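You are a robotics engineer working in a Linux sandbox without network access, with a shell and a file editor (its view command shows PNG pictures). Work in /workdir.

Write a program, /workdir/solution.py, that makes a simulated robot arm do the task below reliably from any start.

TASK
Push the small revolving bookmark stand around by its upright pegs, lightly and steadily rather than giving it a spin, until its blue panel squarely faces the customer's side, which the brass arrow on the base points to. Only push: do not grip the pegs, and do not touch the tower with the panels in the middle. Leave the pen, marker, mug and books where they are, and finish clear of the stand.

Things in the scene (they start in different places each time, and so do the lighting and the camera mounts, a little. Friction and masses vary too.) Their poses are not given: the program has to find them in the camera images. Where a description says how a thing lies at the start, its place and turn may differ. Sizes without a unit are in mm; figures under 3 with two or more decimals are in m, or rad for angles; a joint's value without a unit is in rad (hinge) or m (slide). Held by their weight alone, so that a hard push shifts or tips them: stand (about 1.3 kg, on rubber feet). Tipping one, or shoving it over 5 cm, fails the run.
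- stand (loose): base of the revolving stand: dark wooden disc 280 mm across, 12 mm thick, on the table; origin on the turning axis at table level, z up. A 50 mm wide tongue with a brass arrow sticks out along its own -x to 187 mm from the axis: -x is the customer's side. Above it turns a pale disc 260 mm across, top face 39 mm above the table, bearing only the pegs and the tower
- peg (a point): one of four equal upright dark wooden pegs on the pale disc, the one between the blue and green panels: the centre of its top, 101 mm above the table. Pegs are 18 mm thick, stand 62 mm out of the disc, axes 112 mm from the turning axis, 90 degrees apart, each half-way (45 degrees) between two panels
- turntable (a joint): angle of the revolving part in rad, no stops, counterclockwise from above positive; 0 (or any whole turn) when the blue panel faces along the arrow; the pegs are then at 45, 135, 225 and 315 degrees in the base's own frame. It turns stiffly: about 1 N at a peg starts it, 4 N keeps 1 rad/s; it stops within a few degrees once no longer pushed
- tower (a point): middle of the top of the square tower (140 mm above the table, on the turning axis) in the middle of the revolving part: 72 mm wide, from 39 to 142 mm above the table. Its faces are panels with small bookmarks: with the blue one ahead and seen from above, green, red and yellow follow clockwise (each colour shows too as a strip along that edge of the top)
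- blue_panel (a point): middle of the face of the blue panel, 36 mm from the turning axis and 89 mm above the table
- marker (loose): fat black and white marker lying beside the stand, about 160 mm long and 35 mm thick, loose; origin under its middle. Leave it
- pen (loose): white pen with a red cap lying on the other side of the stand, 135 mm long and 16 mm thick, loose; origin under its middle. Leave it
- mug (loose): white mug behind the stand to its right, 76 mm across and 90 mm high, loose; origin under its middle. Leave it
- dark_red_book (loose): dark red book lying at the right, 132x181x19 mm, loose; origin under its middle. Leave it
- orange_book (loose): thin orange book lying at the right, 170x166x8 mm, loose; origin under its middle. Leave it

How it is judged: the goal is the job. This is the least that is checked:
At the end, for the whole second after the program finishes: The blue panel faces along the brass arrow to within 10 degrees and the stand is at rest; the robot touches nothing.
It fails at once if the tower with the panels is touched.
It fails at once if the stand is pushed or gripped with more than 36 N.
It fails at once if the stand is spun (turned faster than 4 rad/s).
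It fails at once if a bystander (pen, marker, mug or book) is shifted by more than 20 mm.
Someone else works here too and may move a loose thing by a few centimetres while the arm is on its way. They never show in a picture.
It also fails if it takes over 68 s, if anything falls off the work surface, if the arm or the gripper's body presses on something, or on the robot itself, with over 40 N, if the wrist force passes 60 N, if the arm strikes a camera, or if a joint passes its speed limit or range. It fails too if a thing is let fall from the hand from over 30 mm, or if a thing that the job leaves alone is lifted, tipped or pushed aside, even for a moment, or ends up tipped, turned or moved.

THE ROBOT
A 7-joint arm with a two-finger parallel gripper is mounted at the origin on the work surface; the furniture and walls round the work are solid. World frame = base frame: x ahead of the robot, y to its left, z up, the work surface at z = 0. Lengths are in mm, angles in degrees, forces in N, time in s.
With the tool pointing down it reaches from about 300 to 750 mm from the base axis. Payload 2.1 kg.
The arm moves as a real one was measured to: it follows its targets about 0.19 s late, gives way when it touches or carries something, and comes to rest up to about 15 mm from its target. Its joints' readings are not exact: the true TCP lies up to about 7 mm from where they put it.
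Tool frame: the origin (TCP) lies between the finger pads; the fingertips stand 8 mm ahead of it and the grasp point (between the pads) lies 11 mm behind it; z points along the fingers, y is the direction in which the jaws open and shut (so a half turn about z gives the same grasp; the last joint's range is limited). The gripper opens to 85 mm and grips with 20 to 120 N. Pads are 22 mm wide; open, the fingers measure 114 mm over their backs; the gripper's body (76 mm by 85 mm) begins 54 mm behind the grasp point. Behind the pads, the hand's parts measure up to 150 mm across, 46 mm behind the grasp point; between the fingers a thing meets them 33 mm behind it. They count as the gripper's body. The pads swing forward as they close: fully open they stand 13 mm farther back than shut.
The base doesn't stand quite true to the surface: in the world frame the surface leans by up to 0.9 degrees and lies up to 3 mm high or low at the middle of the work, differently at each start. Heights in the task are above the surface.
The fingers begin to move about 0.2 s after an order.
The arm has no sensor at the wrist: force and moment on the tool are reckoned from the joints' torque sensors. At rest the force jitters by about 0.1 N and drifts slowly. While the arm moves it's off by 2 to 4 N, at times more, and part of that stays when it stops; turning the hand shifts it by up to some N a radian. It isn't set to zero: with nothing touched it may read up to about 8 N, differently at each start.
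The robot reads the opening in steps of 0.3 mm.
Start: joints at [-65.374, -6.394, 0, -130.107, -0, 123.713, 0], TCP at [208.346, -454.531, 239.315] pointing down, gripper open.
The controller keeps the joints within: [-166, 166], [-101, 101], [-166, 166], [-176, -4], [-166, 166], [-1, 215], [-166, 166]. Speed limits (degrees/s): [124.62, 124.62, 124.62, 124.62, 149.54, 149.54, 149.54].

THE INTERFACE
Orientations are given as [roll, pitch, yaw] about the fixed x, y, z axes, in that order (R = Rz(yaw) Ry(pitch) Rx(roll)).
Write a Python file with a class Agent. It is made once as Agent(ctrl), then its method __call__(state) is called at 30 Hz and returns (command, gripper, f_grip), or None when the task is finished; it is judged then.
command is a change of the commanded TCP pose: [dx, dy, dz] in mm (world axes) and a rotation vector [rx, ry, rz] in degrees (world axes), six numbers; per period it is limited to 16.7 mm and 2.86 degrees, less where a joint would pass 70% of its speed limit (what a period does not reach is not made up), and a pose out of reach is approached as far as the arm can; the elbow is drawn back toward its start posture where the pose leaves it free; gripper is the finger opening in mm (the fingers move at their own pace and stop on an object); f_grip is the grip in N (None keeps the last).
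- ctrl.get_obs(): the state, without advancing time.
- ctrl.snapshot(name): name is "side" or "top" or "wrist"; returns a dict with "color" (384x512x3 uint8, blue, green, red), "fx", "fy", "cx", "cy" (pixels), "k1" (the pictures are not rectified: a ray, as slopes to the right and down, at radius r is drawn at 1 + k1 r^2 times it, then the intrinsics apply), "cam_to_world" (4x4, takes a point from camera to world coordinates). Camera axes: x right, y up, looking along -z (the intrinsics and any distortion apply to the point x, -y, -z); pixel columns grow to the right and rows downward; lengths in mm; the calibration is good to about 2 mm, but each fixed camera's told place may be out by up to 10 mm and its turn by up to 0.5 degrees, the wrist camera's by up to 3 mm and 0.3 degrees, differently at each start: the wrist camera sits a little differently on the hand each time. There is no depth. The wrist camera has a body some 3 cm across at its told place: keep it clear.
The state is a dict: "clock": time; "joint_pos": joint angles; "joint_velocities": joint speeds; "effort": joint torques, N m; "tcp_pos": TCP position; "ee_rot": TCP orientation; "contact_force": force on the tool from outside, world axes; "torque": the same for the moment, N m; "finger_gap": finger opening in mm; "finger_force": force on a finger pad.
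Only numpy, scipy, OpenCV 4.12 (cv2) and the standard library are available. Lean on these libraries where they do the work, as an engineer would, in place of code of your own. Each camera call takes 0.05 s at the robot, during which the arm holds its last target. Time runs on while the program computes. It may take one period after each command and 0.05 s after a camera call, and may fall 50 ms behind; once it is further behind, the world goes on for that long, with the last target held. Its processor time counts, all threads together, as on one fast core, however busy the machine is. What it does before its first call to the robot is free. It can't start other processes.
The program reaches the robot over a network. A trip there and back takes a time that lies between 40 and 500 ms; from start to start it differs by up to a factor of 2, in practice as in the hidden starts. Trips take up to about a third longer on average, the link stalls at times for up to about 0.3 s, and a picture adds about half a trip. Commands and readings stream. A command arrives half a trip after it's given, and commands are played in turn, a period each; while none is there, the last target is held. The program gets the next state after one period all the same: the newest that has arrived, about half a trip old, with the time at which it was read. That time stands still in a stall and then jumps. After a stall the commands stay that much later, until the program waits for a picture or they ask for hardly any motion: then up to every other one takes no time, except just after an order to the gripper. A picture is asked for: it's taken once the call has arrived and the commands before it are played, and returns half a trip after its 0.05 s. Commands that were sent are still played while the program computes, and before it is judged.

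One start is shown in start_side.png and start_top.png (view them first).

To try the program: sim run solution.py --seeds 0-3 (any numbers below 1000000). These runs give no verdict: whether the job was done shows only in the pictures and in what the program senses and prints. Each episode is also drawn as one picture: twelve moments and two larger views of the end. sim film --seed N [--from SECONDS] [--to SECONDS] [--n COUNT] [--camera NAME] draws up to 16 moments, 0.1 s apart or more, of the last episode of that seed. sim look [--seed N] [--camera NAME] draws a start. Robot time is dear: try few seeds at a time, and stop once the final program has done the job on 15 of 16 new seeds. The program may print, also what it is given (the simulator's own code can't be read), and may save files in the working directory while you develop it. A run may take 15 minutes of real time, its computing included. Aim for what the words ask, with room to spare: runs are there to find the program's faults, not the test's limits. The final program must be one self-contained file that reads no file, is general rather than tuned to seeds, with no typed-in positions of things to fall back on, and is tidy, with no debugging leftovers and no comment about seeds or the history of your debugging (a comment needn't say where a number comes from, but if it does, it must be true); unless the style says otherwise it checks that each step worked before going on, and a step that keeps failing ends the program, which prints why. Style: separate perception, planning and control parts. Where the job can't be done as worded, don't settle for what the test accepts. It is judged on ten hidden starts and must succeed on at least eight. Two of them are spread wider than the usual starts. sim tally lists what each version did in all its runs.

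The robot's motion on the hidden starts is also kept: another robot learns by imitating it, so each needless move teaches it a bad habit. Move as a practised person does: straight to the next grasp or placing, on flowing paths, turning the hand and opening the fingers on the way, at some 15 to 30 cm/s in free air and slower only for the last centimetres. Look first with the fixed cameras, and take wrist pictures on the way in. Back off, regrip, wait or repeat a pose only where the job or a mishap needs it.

View /workdir/start_side.png

View /workdir/start_top.png

```bash
cd /workdir; ls -la; sim --help; sim run --help; sim look --help; sim film --help; python3 -V; nproc
```

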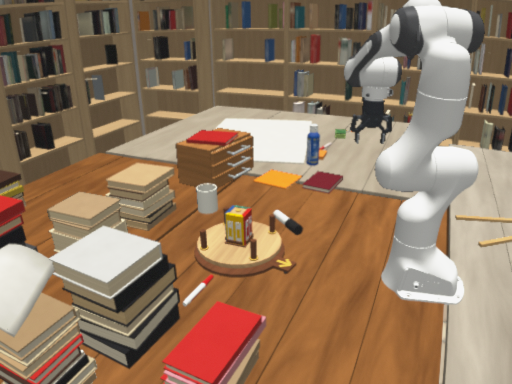

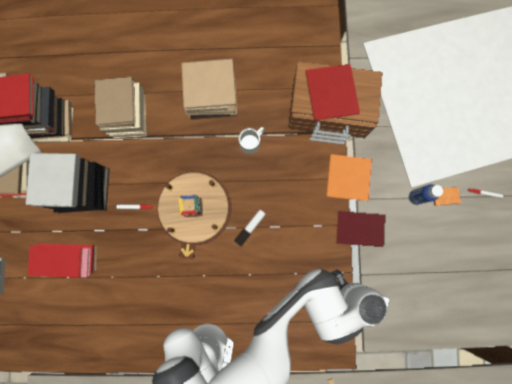

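```text
total 516
drwxr-xr-x  3 agent agent   4096 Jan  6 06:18 .
drwxr-xr-x 23 root  root    4096 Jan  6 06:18 ..
drwxr-xr-x  2 agent agent   4096 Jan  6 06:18 pics
-rw-r--r--  1 agent agent 279009 Jan  1  1970 start_side.png
-rw-r--r--  1 agent agent 233173 Jan  1  1970 start_top.png
usage: sim [-h] {run,look,film,tally} ...

positional arguments:
  {run,look,film,tally}

options:
  -h, --help            show this help message and exit
usage: sim run [-h] [--seeds SEEDS] [--film] program

positional arguments:
  program

options:
  -h, --help     show this help message and exit
  --seeds SEEDS
  --film
usage: sim look [-h] [--seed SEED] [--camera CAMERA]

options:
  -h, --help       show this help message and exit
  --seed SEED
  --camera CAMERA
usage: sim film [-h] [--seed SEED] [--from START] [--to STOP] [--n N]
                [--camera CAMERA]

options:
  -h, --help       show this help message and exit
  --seed SEED
  --from START
  --to STOP
  --n N
  --camera CAMERA
Python 3.13.15
4
```

```bash
cd /workdir; for s in 0 1 2; do sim look --seed $s; done; sim look --seed 0 --camera wrist; ls -la pics; sim tally
```

```text
picture: /workdir/pics/look_1.png
picture: /workdir/pics/look_2.png
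picture: /workdir/pics/look_3.png
picture: /workdir/pics/look_4.png
total 1072
drwxr-xr-x 2 agent agent   4096 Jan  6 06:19 .
drwxr-xr-x 3 agent agent   4096 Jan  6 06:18 ..
-rw-r--r-- 1 agent agent 275469 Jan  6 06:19 look_1.png
-rw-r--r-- 1 agent agent 277446 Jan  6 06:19 look_2.png
-rw-r--r-- 1 agent agent 278855 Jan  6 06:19 look_3.png
-rw-r--r-- 1 agent agent 246943 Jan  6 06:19 look_4.png
no runs yet
```

```bash
cd /workdir; for s in 3 4 5 6 7 8; do sim look --seed $s --camera top; done; python3 -c "
import cv2,numpy as np
im=[cv2.imread(f'pics/look_{i}.png') for i in range(1,11)]
print([i.shape for i in im])
cv2.imwrite('a.png',np.vstack([np.hstack(im[0:2]),np.hstack(im[2:4])]))
cv2.imwrite('b.png',np.vstack([np.hstack(im[4:7]),np.hstack(im[7:10])]))
"
```

View /workdir/a.png

View /workdir/b.png

```text
picture: /workdir/pics/look_5.png
picture: /workdir/pics/look_6.png
picture: /workdir/pics/look_7.png
picture: /workdir/pics/look_8.png
picture: /workdir/pics/look_9.png
picture: /workdir/pics/look_10.png
[(384, 512, 3), (384, 512, 3), (384, 512, 3), (384, 512, 3), (384, 512, 3), (384, 512, 3), (384, 512, 3), (384, 512, 3), (384, 512, 3), (384, 512, 3)]
```

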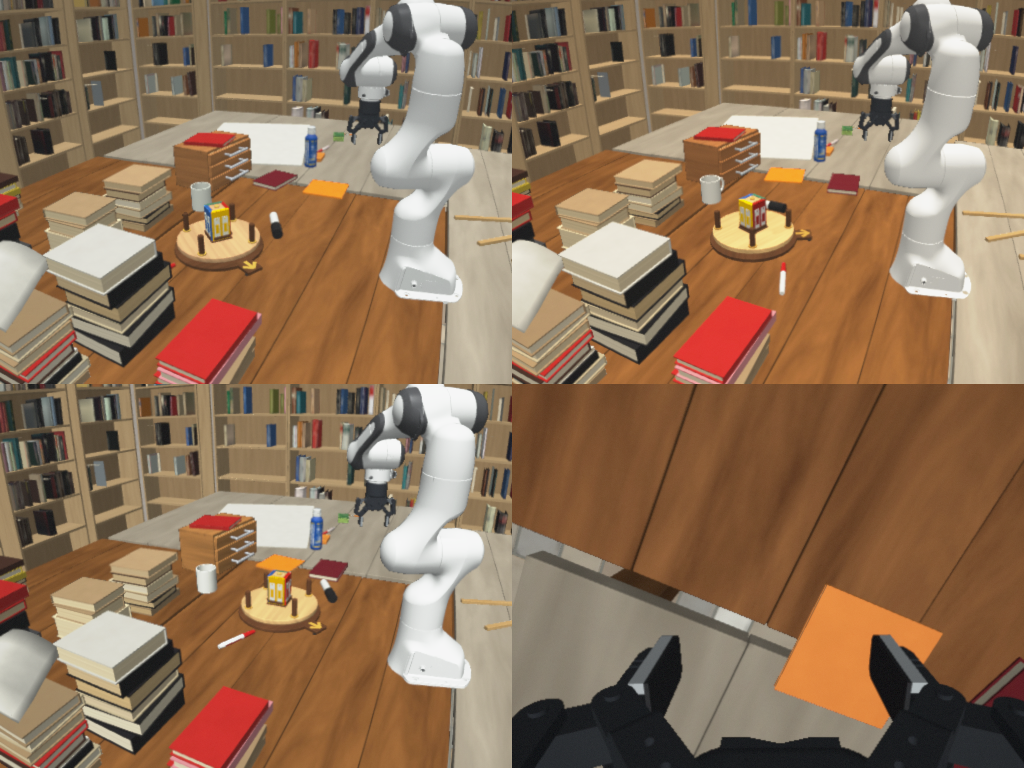

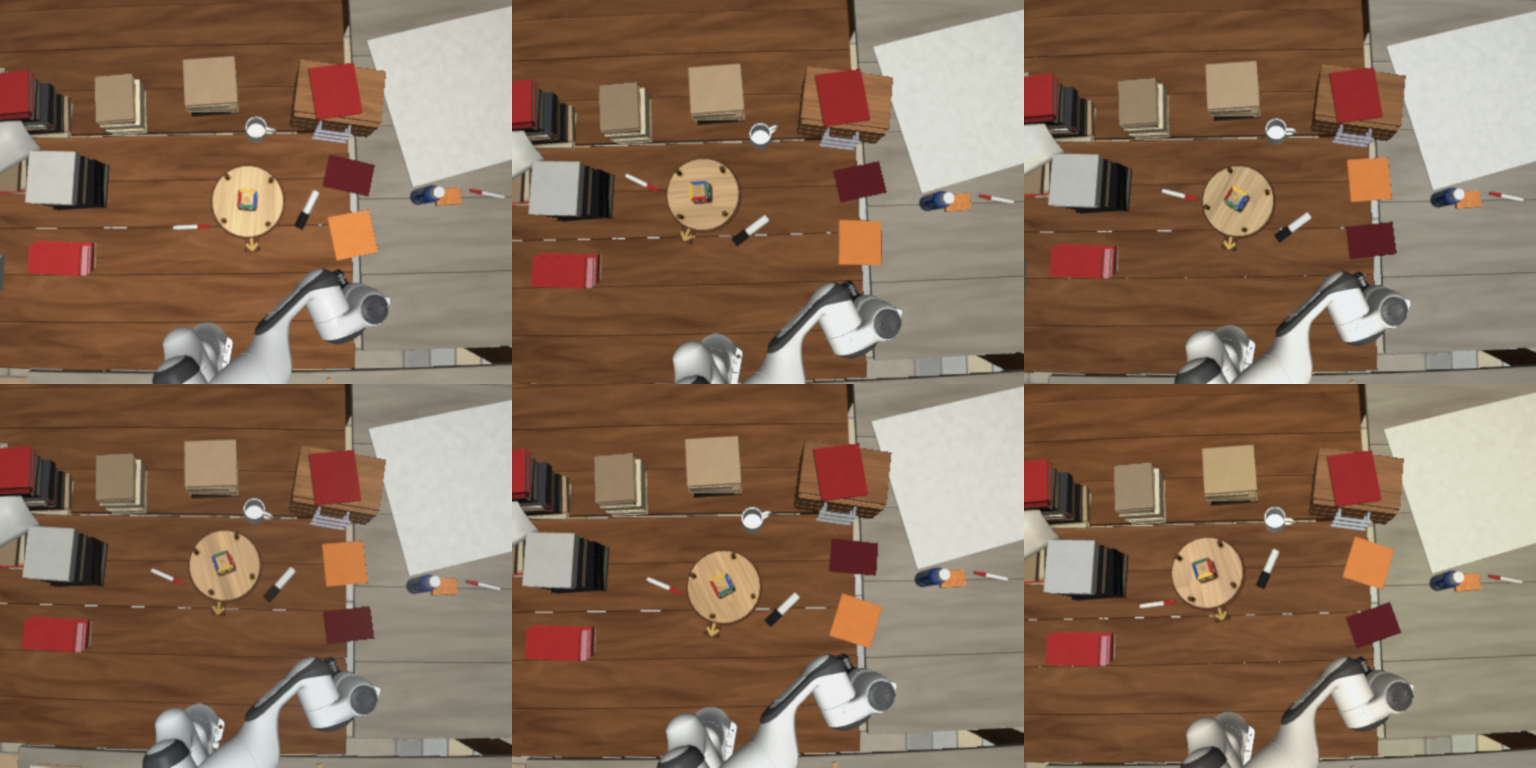

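```bash
mkdir -p /workdir/dev /workdir/data; cd /workdir; cat > dev/probe.py <<'E'
import numpy as np, pickle, time, os
from scipy.spatial.transform import Rotation as R
class Agent:
    def __init__(s, ctrl):
        s.c=ctrl; s.log=[]; s.pics=[]; s.g=s.run(); s.st=None
    def snap(s,n):
        t0=s.c.get_obs()['clock']
        p=s.c.snapshot(n); o=s.c.get_obs()
        s.pics.append((n,p,o)); print(n,t0,o['clock'])
    def move(s,p,yaw,T,grip):
        n=int(T*30); p=np.array(p,float)
        u=np.linspace(0,1,n+1); u=u**3*(10-15*u+6*u*u)
        d=p-s.p; dy=yaw-s.yaw
        for k in np.diff(u):
            s.p=s.p+d*k; s.yaw+=dy*k
            yield (np.r_[d*k,0,0,dy*k],grip,None)
    def wait(s,T):
        for i in range(int(T*30)): yield (np.zeros(6),0,None)
    def run(s):
        s.p=np.array(s.st['tcp_pos'],float); s.yaw=s.st['ee_rot'][2]
        print(s.st)
        for n in ('top','side','wrist'): s.snap(n)
        for n,p,o in s.pics: print(n,{k:np.round(v,3) for k,v in p.items() if k!='color'})
        y0=s.yaw
        yield from s.move([480,-60,260],y0+65,3,0)
        s.snap('wrist')
        yield from s.wait(.7)
        s.snap('wrist'); s.snap('side'); s.snap('top')
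        yield from s.move([520,-100,200],y0+65-45,1.5,0)
        yield from s.wait(.7)
        s.snap('wrist'); s.snap('side')
        yield from s.move([420,0,200],y0+65+45,2,0)
        yield from s.wait(.7)
        s.snap('wrist'); s.snap('side')
        pickle.dump((s.log,s.pics),open(f'/workdir/data/probe_{len(os.listdir("/workdir/data"))}_{os.getpid()}.pkl','wb'))
    def __call__(s,st):
        s.st=st
        r=next(s.g,None)
        s.log.append((st,s.p.copy(),s.yaw))
        return r
E
sim run dev/probe.py --seeds 0-1; ls data pics
```

```text
seed 0: ran (13.35 s)
  peaks (forces smoothed over 0.04 s; joint_speed as a share of its limit): {'wrist_N': 0.58, 'joint_speed': 0.48}
  printed:
    {'clock': 0.0, 'joint_pos': array([-6.53746549e+01, -6.41250034e+00,  3.17679588e-04, -1.30207478e+02,
           -2.06971925e-06,  1.23720887e+02,  3.05634380e-04]), 'joint_velocities': array([-0.08991385, -0.01782266, -0.06178642,  0.04635397,  0.05676995,
            0.09936534, -0.00072913]), 'effort': array([ -1.33168841, -27.74127278,  -1.42488172,  24.61903384,
             0.3296362 ,   3.11451286,   0.10762851]), 'tcp_pos': array([ 208.07056381, -453.92845318,  238.69417477]), 'ee_rot': array([ 1.79999962e+02,  7.40904246e-02, -6.53746438e+01]), 'contact_force': array([ 1.68619142,  1.93116707, -3.15115841]), 'torque': array([ 0.29347363, -0.13417224,  0.07378502]), 'finger_force': 0.0, 'finger_gap': 85.264}
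    top 0.0 0.225
    side 0.225 0.525
    wrist 0.525 0.825
    top {'fx': np.float64(418.225), 'fy': np.float64(418.225), 'cx': np.float64(251.311), 'cy': np.float64(193.995), 'k1': np.float64(-0.072), 'cam_to_world': array([[-0.00000e+00,  9.94000e-01, -1.07000e-01,  3.97191e+02],
           [-1.00000e+00, -1.00000e-03, -7.00000e-03, -1.73767e+02],
           [-7.00000e-03,  1.07000e-01,  9.94000e-01,  1.55149e+03],
           [ 0.00000e+00,  0.00000e+00,  0.00000e+00,  1.00000e+00]])}
    side {'fx': np.float64(402.695), 'fy': np.float64(402.695), 'cx': np.float64(257.246), 'cy': np.float64(187.85), 'k1': np.float64(-0.14), 'cam_to_world': array([[-9.13000e-01,  1.49000e-01, -3.79000e-01, -2.86500e+00],
           [-4.07000e-01, -3.67000e-01,  8.36000e-01,  9.86246e+02],
           [-1.50000e-02,  9.18000e-01,  3.96000e-01,  6.58464e+02],
           [ 0.00000e+00,  0.00000e+00,  0.00000e+00,  1.00000e+00]])}
    wrist {'fx': np.float64(320.212), 'fy': np.float64(320.212), 'cx': np.float64(258.343), 'cy': np.float64(190.623), 'k1': np.float64(0.019), 'cam_to_world': array([[ 9.09000e-01, -3.99000e-01, -1.21000e-01,  1.76375e+02],
           [ 4.17000e-01,  8.70000e-01,  2.65000e-01, -3.87051e+02],
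           [-0.00000e+00, -2.91000e-01,  9.57000e-01,  3.73611e+02],
           [ 0.00000e+00,  0.00000e+00,  0.00000e+00,  1.00000e+00]])}
    wrist 3.8333 4.1583
    wrist 4.85 5.1667
    side 5.1667 5.475
    top 5.475 5.775
    wrist 7.975 8.2917
    side 8.2917 8.5917
    wrist 11.2917 11.6583
    side 11.6583 11.9667
seed 1: ran (12.8 s)
  peaks (forces smoothed over 0.04 s; joint_speed as a share of its limit): {'wrist_N': 0.61, 'joint_speed': 0.48}
  printed:
    {'clock': 0.0, 'joint_pos': array([-6.53744438e+01, -6.41257955e+00,  3.91126988e-05, -1.30207862e+02,
            5.36016917e-05,  1.23721383e+02, -8.11257897e-05]), 'joint_velocities': array([-0.08279099,  0.0150175 ,  0.10884212,  0.09844113,  0.04192839,
           -0.00657278,  0.03646008]), 'effort': array([ 9.58229915e-01, -2.66976173e+01,  8.91144751e-01,  2.24418305e+01,
            6.30668882e-01,  2.31222654e+00, -9.05131868e-03]), 'tcp_pos': array([ 208.07011694, -453.92831503,  238.69258564]), 'ee_rot': array([-1.79999960e+02,  7.38994781e-02, -6.53743536e+01]), 'contact_force': array([-0.0742526 , -2.774831  , -0.83776348]), 'torque': array([-0.00391844,  0.00572241, -0.03673697]), 'finger_force': 0.0, 'finger_gap': 85.264}
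    top 0.0 0.1833
    side 0.1833 0.45
    wrist 0.45 0.7167
    top {'fx': np.float64(418.225), 'fy': np.float64(418.225), 'cx': np.float64(251.311), 'cy': np.float64(193.995), 'k1': np.float64(-0.072), 'cam_to_world': array([[-1.900000e-02,  9.970000e-01, -7.300000e-02,  4.107660e+02],
           [-1.000000e+00, -1.900000e-02,  4.000000e-03, -1.687280e+02],
           [ 2.000000e-03,  7.300000e-02,  9.970000e-01,  1.542611e+03],
           [ 0.000000e+00,  0.000000e+00,  0.000000e+00,  1.000000e+00]])}
    side {'fx': np.float64(402.695), 'fy': np.float64(402.695), 'cx': np.float64(257.246), 'cy': np.float64(187.85), 'k1': np.float64(-0.14), 'cam_to_world': array([[-9.20000e-01,  1.65000e-01, -3.54000e-01,  2.30150e+01],
           [-3.91000e-01, -3.73000e-01,  8.41000e-01,  9.96830e+02],
           [ 6.00000e-03,  9.13000e-01,  4.08000e-01,  6.74954e+02],
           [ 0.00000e+00,  0.00000e+00,  0.00000e+00,  1.00000e+00]])}
    wrist {'fx': np.float64(320.212), 'fy': np.float64(320.212), 'cx': np.float64(258.343), 'cy': np.float64(190.623), 'k1': np.float64(0.019), 'cam_to_world': array([[ 9.09000e-01, -3.99000e-01, -1.21000e-01,  1.76376e+02],
           [ 4.17000e-01,  8.70000e-01,  2.65000e-01, -3.87050e+02],
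           [-0.00000e+00, -2.91000e-01,  9.57000e-01,  3.73611e+02],
           [ 0.00000e+00,  0.00000e+00,  0.00000e+00,  1.00000e+00]])}
    wrist 3.7167 3.9917
    wrist 4.6917 4.9583
    side 4.9583 5.2167
    top 5.2167 5.475
    wrist 7.675 7.9333
    side 7.9333 8.1917
    wrist 10.9 11.1667
    side 11.1667 11.4333
seed 0 drawn, picture: /workdir/pics/film_2_0.png
seed 1 drawn, picture: /workdir/pics/film_2_1.png
2 run
data:
probe_0_1006.pkl
probe_1_1005.pkl

pics:
film_2_0.png
film_2_1.png
look_1.png
look_10.png
look_2.png
look_3.png
look_4.png
look_5.png
look_6.png
look_7.png
look_8.png
look_9.png
```

```bash
cd /workdir; cat > dev/v.py <<'E'
import pickle,glob,cv2,numpy as np
from scipy.spatial.transform import Rotation as R
np.set_printoptions(precision=2,suppress=True,linewidth=200)
rows=[]
for f in sorted(glob.glob('data/probe*')):
    log,pics=pickle.load(open(f,'rb'))
    rows.append(np.hstack([p['color'] for n,p,o in pics if n=='wrist'][2:]))
    for n,p,o in pics:
        if n=='wrist':
            T=np.eye(4);T[:3,:3]=R.from_euler('xyz',o['ee_rot'],degrees=True).as_matrix();T[:3,3]=o['tcp_pos']
            print((np.linalg.inv(T)@p['cam_to_world'])[:3].ravel())
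    for st,p,y in log[::6]:
        print(round(st['clock'],2),p,st['tcp_pos']-p,round(y,1),st['ee_rot'],st['contact_force'],st['finger_gap'],st['joint_pos'][[0,6]])
cv2.imwrite('a.png',np.vstack(rows))
E
python3 dev/v.py
```

View /workdir/a.png

View /workdir/pics/film_2_0.png

```text
[  -0.     -0.96   -0.29  -74.18   -1.      0.     -0.      0.94    0.      0.29   -0.96 -134.82]
[   0.     -0.96   -0.29  -75.09   -1.     -0.     -0.      1.24    0.      0.29   -0.96 -134.72]
[   0.     -0.96   -0.29  -74.17   -1.     -0.     -0.      0.78    0.      0.29   -0.96 -134.83]
[  -0.     -0.96   -0.29  -74.19   -1.      0.     -0.      0.93    0.      0.29   -0.96 -134.83]
[  -0.     -0.96   -0.29  -74.2    -1.      0.     -0.      0.96    0.      0.29   -0.96 -134.84]
0.0 [ 208.07 -453.92  238.69] [-0.   -0.01 -0.  ] -65.4 [-180.      0.07  -65.37] [-0.07 -2.77 -0.84] 85.264 [-65.37  -0.  ]
0.92 [ 209.2  -452.28  238.78] [-1.14 -1.65 -0.09] -65.1 [180.     0.07 -65.37] [-0.16 -2.82 -0.75] 85.264 [-65.37   0.  ]
1.12 [ 214.59 -444.48  239.2 ] [-6.53 -9.44 -0.52] -63.8 [-180.      0.07  -65.37] [-0.03 -2.61 -0.9 ] 78.83999999999999 [-65.37   0.  ]
1.32 [ 226.24 -427.61  240.12] [-17.48 -25.44  -1.98] -61.0 [180.     0.14 -65.26] [-0.41 -2.45  0.45] 50.224 [-65.27   0.  ]
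1.52 [ 244.77 -400.77  241.57] [-28.92 -46.04  -5.76] -56.6 [179.95   0.45 -64.11] [-0.06 -3.19 -0.79] 18.98 [-64.65  -0.1 ]
1.72 [ 269.69 -364.66  243.52] [-39.15 -65.94  -8.72] -50.6 [179.81   0.68 -61.09] [-0.37 -2.8  -1.18] 0.0 [-63.3   -0.71]
1.91 [ 299.66 -321.25  245.87] [-49.14 -83.71  -9.21] -43.5 [179.52   0.63 -56.57] [ 0.33 -3.01 -0.05] 0.0 [-61.19  -1.62]
2.12 [ 332.72 -273.36  248.46] [-53.27 -92.87  -8.95] -35.6 [179.45   0.4  -50.17] [ 0.23 -3.12 -1.3 ] 0.0 [-57.85  -2.94]
2.32 [ 366.58 -224.31  251.11] [-54.62 -96.85  -8.87] -27.5 [179.45   0.06 -42.9 ] [ 0.41 -1.36 -0.84] 0.0 [-53.65  -4.29]
2.51 [ 398.85 -177.56  253.64] [-54.58 -95.78  -8.59] -19.8 [179.42  -0.14 -35.32] [ 0.53 -0.3  -1.15] 0.0 [-48.94  -5.42]
2.72 [ 427.33 -136.3   255.87] [-49.1  -84.33  -8.06] -13.0 [179.32  -0.34 -26.98] [ 1.76 -0.46 -1.65] 0.0 [-43.54  -6.4 ]
2.91 [ 450.23 -103.12  257.67] [-46.65 -71.31  -8.8 ] -7.5 [179.09  -0.48 -19.76] [ 1.53 -0.25 -1.27] 0.0 [-38.81  -7.12]
3.12 [466.47 -79.59 258.94] [-37.88 -52.54  -4.93] -3.6 [178.76  -1.   -12.91] [ 2.81  1.04 -0.49] 0.0 [-34.33  -7.72]
3.32 [475.9  -65.94 259.68] [-26.25 -34.03  -3.37] -1.4 [179.02  -1.16  -7.79] [ 1.2   1.31 -0.14] 0.0 [-30.85  -8.28]
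3.52 [479.57 -60.62 259.97] [-14.16 -16.75  -3.43] -0.5 [179.6   -1.13  -4.3 ] [ 1.97  2.2  -0.78] 0.0 [-28.16  -8.76]
3.72 [480. -60. 260.] [-4.96 -3.48 -3.61] -0.4 [-179.95   -1.08   -2.3 ] [ 1.33  1.25 -1.21] 0.0 [-26.49  -8.99]
4.19 [480. -60. 260.] [-0.66  1.4  -3.46] -0.4 [-179.78   -0.99   -1.35] [ 1.06  1.08 -1.07] 0.0 [-24.51  -9.01]
4.39 [480. -60. 260.] [-0.76  1.04 -3.3 ] -0.4 [-179.78   -0.99   -1.3 ] [ 0.19  1.44 -1.64] 0.0 [-24.07  -9.01]
4.59 [480. -60. 260.] [-0.78  1.04 -3.16] -0.4 [-179.75   -1.     -1.15] [ 0.45  1.05 -1.92] 0.0 [-23.03  -9.01]
5.58 [480.24 -60.24 259.63] [-1.09  1.45 -2.89] -0.6 [-179.65   -0.98   -0.83] [0.84 0.99 0.01] 0.0 [-20.78  -9.01]
5.78 [483.06 -63.06 255.42] [-3.91  4.21  1.33] -3.8 [-179.65   -0.98   -0.82] [0.79 1.16 0.19] 0.0 [-20.72  -9.01]
5.97 [489.75 -69.75 245.37] [-10.74  10.16  10.88] -11.3 [-179.56   -0.93   -1.12] [-0.03  1.52 -0.17] 0.0 [-20.22  -8.77]
6.17 [499.17 -79.17 231.25] [-19.89  16.1   21.01] -21.9 [-179.45   -0.43   -5.06] [ 0.83  1.06 -0.41] 0.0 [-19.85  -5.  ]
6.38 [508.81 -88.81 216.79] [-26.17  19.12  26.26] -32.8 [-179.46    0.33  -13.01] [ 0.4   0.36 -0.55] 0.0 [-19.84   2.67]
6.58 [516.09 -96.09 205.86] [-24.63  17.35  22.86] -41.0 [-179.56    0.56  -23.4 ] [ 1.57  0.24 -1.  ] 0.0 [-19.84  12.71]
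6.78 [519.54 -99.54 200.69] [-18.82  11.48  12.99] -44.9 [-179.7     0.8   -33.52] [ 1.57  0.07 -0.79] 0.0 [-19.84  22.44]
6.97 [ 520. -100.  200.] [-12.64   5.07   3.4 ] -45.4 [-179.82    1.    -40.47] [ 2.23 -1.01 -0.79] 0.0 [-19.79  29.03]
7.17 [ 520. -100.  200.] [-8.8   1.88 -1.48] -45.4 [-179.9     1.13  -44.11] [ 0.55 -1.24 -1.28] 0.0 [-19.38  32.5 ]
7.38 [ 520. -100.  200.] [-7.65  1.96 -1.51] -45.4 [-179.88    1.1   -44.87] [ 0.73 -1.88  0.02] 0.0 [-18.82  33.29]
7.58 [ 520. -100.  200.] [-7.29  2.19 -1.21] -45.4 [-179.87    1.07  -44.99] [-0.11 -1.38 -0.37] 0.0 [-18.3   33.45]
8.3 [519.73 -99.73 200.  ] [-7.03  1.86 -1.22] -45.1 [-179.88    1.06  -45.01] [ 0.6  -1.62  0.27] 0.0 [-17.32  33.47]
8.5 [516.45 -96.45 200.  ] [-3.77 -1.47 -1.23] -42.2 [-179.88    1.06  -45.02] [ 0.81 -1.49  0.42] 0.0 [-17.29  33.47]
8.7 [507.81 -87.81 200.  ] [ 5.   -9.42 -1.24] -34.4 [-179.93    1.03  -44.85] [ 0.25 -1.99 -0.18] 0.0 [-16.97  33.44]
8.9 [493.84 -73.84 200.  ] [ 19.51 -19.09  -1.48] -21.8 [-179.95    1.02  -41.43] [ 0.94 -2.16 -0.31] 0.0 [-16.38  30.57]
9.1 [476.23 -56.23 200.  ] [ 32.19 -28.07  -4.7 ] -6.0 [179.95   1.44 -33.04] [ 1.16 -1.85 -0.99] 0.0 [-15.53  23.03]
9.3 [457.65 -37.65 200.  ] [ 38.49 -33.42  -5.82] 10.7 [179.98   1.63 -20.38] [ 2.42 -0.24 -1.41] 0.0 [-14.21  11.68]
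9.5 [440.99 -20.99 200.  ] [ 37.78 -32.46  -4.79] 25.7 [-179.96    1.66   -4.59] [1.93 0.4  0.13] 0.0 [-12.29  -2.25]
9.7 [428.67  -8.67 200.  ] [ 31.01 -26.52  -3.79] 36.8 [-179.84    1.68   11.75] [ 1.22  2.11 -0.76] 0.0 [ -9.8  -16.51]
9.9 [421.92  -1.92 200.  ] [ 20.45 -17.61  -3.19] 42.9 [-179.65    1.66   26.06] [ 0.35  2.98 -0.73] 0.0 [ -7.2  -28.92]
10.1 [420.04  -0.04 200.  ] [ 9.48 -8.33 -2.73] 44.6 [-179.47    1.53   36.38] [ 0.28  2.82 -0.8 ] 0.0 [ -5.06 -37.82]
10.3 [420.  -0. 200.] [ 2.35 -2.65 -2.38] 44.6 [-179.39    1.37   41.9 ] [ 0.85  3.4  -1.75] 0.0 [ -3.77 -42.59]
10.5 [420.  -0. 200.] [ 0.14 -1.42 -2.3 ] 44.6 [-179.36    1.25   43.58] [1.27 4.06 0.05] 0.0 [ -3.3  -44.13]
10.7 [420.  -0. 200.] [ 0.01 -1.65 -2.43] 44.6 [-179.32    1.2    43.85] [ 1.05  3.38 -1.04] 0.0 [ -3.14 -44.45]
[  -0.     -0.96   -0.29  -74.18   -1.      0.     -0.      0.95    0.      0.29   -0.96 -134.82]
[   0.     -0.96   -0.29  -75.14   -1.     -0.     -0.      1.19    0.      0.29   -0.96 -134.71]
[   0.     -0.96   -0.29  -74.17   -1.     -0.     -0.      0.78    0.      0.29   -0.96 -134.83]
[  -0.     -0.96   -0.29  -74.19   -1.      0.     -0.      0.94    0.      0.29   -0.96 -134.83]
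[  -0.     -0.96   -0.29  -74.2    -1.      0.     -0.      0.96    0.      0.29   -0.96 -134.84]
0.0 [ 208.07 -453.92  238.69] [-0.   -0.01 -0.  ] -65.4 [180.     0.07 -65.37] [ 1.69  1.93 -3.15] 85.264 [-65.37   0.  ]
1.03 [ 209.21 -452.28  238.78] [-1.13 -1.64 -0.09] -65.1 [180.     0.07 -65.37] [ 1.77  1.7  -3.03] 85.264 [-65.37  -0.  ]
1.23 [ 214.59 -444.48  239.21] [-6.52 -9.45 -0.51] -63.8 [-180.      0.07  -65.37] [ 1.7   1.3  -3.42] 84.096 [-65.37  -0.  ]
1.43 [ 226.24 -427.61  240.12] [-17.89 -25.86  -1.75] -61.0 [-180.      0.11  -65.32] [ 1.27  2.04 -3.05] 56.647999999999996 [-65.32  -0.  ]
1.63 [ 244.77 -400.77  241.57] [-30.7  -47.69  -5.31] -56.6 [179.96   0.38 -64.43] [ 1.18  1.14 -3.32] 25.696 [-64.8   -0.05]
1.83 [ 269.69 -364.66  243.52] [-42.02 -69.38  -8.81] -50.6 [179.84   0.67 -61.72] [ 0.07  1.92 -3.98] 0.0 [-63.58  -0.57]
2.03 [ 299.66 -321.25  245.87] [-52.08 -87.6   -9.54] -43.5 [179.55   0.64 -57.24] [ 0.08  1.86 -3.64] 0.0 [-61.51  -1.48]
2.23 [ 332.72 -273.36  248.46] [-58.31 -99.72  -9.41] -35.6 [179.45   0.44 -51.28] [-0.97  2.32 -3.8 ] 0.0 [-58.46  -2.72]
2.43 [ 366.58 -224.31  251.11] [ -60.22 -104.77   -9.32] -27.5 [179.45   0.12 -44.17] [-1.08  2.19 -3.12] 0.0 [-54.41  -4.07]
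2.63 [ 398.85 -177.56  253.64] [ -58.79 -102.14   -8.98] -19.8 [179.42  -0.11 -36.32] [-0.3   1.38 -3.65] 0.0 [-49.58  -5.28]
2.83 [ 427.33 -136.3   255.87] [-54.2  -92.72  -8.25] -13.0 [179.34  -0.31 -28.3 ] [-1.33  1.9  -4.21] 0.0 [-44.4   -6.26]
3.03 [ 450.23 -103.12  257.67] [-49.75 -76.99  -9.25] -7.5 [179.13  -0.42 -20.66] [-1.21  2.07 -4.01] 0.0 [-39.4   -7.03]
3.23 [466.47 -79.59 258.94] [-41.74 -58.75  -5.66] -3.6 [178.77  -0.94 -13.91] [-2.35  1.06 -4.58] 0.0 [-35.    -7.63]
3.42 [475.9  -65.94 259.68] [-30.27 -39.98  -3.59] -1.4 [178.93  -1.15  -8.73] [-3.19  0.34 -4.04] 0.0 [-31.51  -8.16]
3.63 [479.57 -60.62 259.97] [-16.37 -19.87  -3.41] -0.5 [179.5   -1.14  -4.77] [-2.93  0.13 -4.18] 0.0 [-28.55  -8.69]
3.83 [480. -60. 260.] [-6.15 -5.26 -3.57] -0.4 [179.99  -1.09  -2.54] [-3.73  0.14 -3.3 ] 0.0 [-26.7   -8.98]
4.36 [480. -60. 260.] [-0.68  1.36 -3.45] -0.4 [-179.78   -0.99   -1.35] [-3.48  0.51 -4.76] 0.0 [-24.51  -9.01]
4.56 [480. -60. 260.] [-0.75  1.08 -3.33] -0.4 [-179.78   -0.99   -1.31] [-3.32  0.43 -4.18] 0.0 [-24.19  -9.02]
4.76 [480. -60. 260.] [-0.78  1.03 -3.16] -0.4 [-179.75   -1.     -1.17] [-3.77  0.23 -4.41] 0.0 [-23.21  -9.02]
5.88 [480.24 -60.24 259.63] [-1.09  1.44 -2.88] -0.7 [-179.65   -0.98   -0.83] [-4.19 -0.23 -3.92] 0.0 [-20.78  -9.02]
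6.08 [483.06 -63.06 255.42] [-3.91  4.22  1.34] -3.8 [-179.65   -0.98   -0.83] [-4.15 -0.02 -3.97] 0.0 [-20.76  -9.02]
6.27 [489.75 -69.75 245.37] [-10.71  10.42  11.11] -11.3 [-179.58   -0.95   -0.92] [-3.75  0.03 -4.62] 0.0 [-20.31  -8.95]
6.47 [499.17 -79.17 231.25] [-20.03  16.87  22.02] -21.9 [-179.46   -0.55   -4.11] [-3.59  1.59 -2.76] 0.0 [-19.88  -5.92]
6.67 [508.81 -88.81 216.79] [-27.41  20.57  28.29] -32.8 [-179.45    0.28  -11.25] [-4.21  1.94 -3.2 ] 0.0 [-19.84   0.97]
6.88 [516.09 -96.09 205.86] [-26.57  19.31  26.05] -41.0 [-179.54    0.52  -21.19] [-2.57  2.13 -2.91] 0.0 [-19.84  10.58]
7.07 [519.54 -99.54 200.69] [-21.    13.72  16.57] -44.9 [-179.66    0.73  -31.19] [-2.06  2.51 -3.81] 0.0 [-19.84  20.21]
7.28 [ 520. -100.  200.] [-13.5    5.85   4.64] -45.4 [-179.81    0.96  -39.66] [-0.19  1.78 -3.75] 0.0 [-19.82  28.26]
7.47 [ 520. -100.  200.] [-9.2   2.04 -1.22] -45.4 [-179.89    1.12  -43.78] [ 0.47  2.08 -3.98] 0.0 [-19.47  32.17]
7.67 [ 520. -100.  200.] [-7.75  1.88 -1.67] -45.4 [-179.89    1.12  -44.82] [-0.23  3.3  -3.66] 0.0 [-18.92  33.23]
7.88 [ 520. -100.  200.] [-7.25  2.17 -1.26] -45.4 [-179.87    1.07  -44.98] [ 0.33  3.21 -3.87] 0.0 [-18.38  33.44]
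8.68 [519.73 -99.73 200.  ] [-6.99  1.82 -1.27] -45.1 [-179.88    1.06  -45.01] [-0.1   2.8  -3.36] 0.0 [-17.32  33.46]
8.89 [516.45 -96.45 200.  ] [-3.72 -1.49 -1.27] -42.2 [-179.88    1.06  -45.02] [-0.09  2.91 -3.12] 0.0 [-17.31  33.46]
9.09 [507.81 -87.81 200.  ] [ 5.   -9.71 -1.27] -34.4 [-179.91    1.05  -44.94] [-1.01  2.18 -3.32] 0.0 [-17.05  33.46]
9.29 [493.84 -73.84 200.  ] [ 19.58 -20.09  -1.33] -21.8 [-179.95    1.    -42.36] [ 0.68  1.33 -3.92] 0.0 [-16.49  31.39]
9.45 [476.23 -56.23 200.  ] [ 35.2  -31.91  -3.43] -6.0 [180.     1.26 -36.79] [-0.45  1.42 -3.27] 0.0 [-15.9  26.4]
9.69 [457.65 -37.65 200.  ] [ 41.22 -36.25  -5.84] 10.7 [179.96   1.61 -23.23] [-1.41  1.16 -4.35] 0.0 [-14.49  14.24]
9.89 [440.99 -20.99 200.  ] [ 43.2  -38.3   -4.78] 25.7 [-179.99    1.61   -9.72] [-3.6  -0.29 -2.47] 0.0 [-12.95   2.25]
10.09 [428.67  -8.67 200.  ] [ 37.26 -32.73  -4.16] 36.8 [-179.89    1.67    6.45] [-3.41  0.2  -2.44] 0.0 [-10.7  -11.94]
10.29 [421.92  -1.92 200.  ] [ 25.9  -22.45  -3.53] 42.9 [-179.71    1.68   21.66] [-4.13 -0.32 -3.5 ] 0.0 [ -8.05 -25.12]
10.49 [420.04  -0.04 200.  ] [ 13.19 -11.43  -2.9 ] 44.6 [-179.52    1.58   33.47] [-4.87 -2.59 -3.86] 0.0 [ -5.69 -35.31]
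10.69 [420.   0. 200.] [ 4.11 -3.96 -2.47] 44.6 [-179.41    1.42   40.57] [-4.23 -1.91 -3.76] 0.0 [ -4.1  -41.44]
10.89 [420.   0. 200.] [ 0.49 -1.5  -2.28] 44.6 [-179.37    1.28   43.3 ] [-4.47 -2.96 -2.95] 0.0 [ -3.39 -43.85]
11.09 [420.   0. 200.] [ 0.02 -1.58 -2.43] 44.6 [-179.33    1.22   43.81] [-4.24 -3.22 -4.43] 0.0 [ -3.19 -44.39]
```

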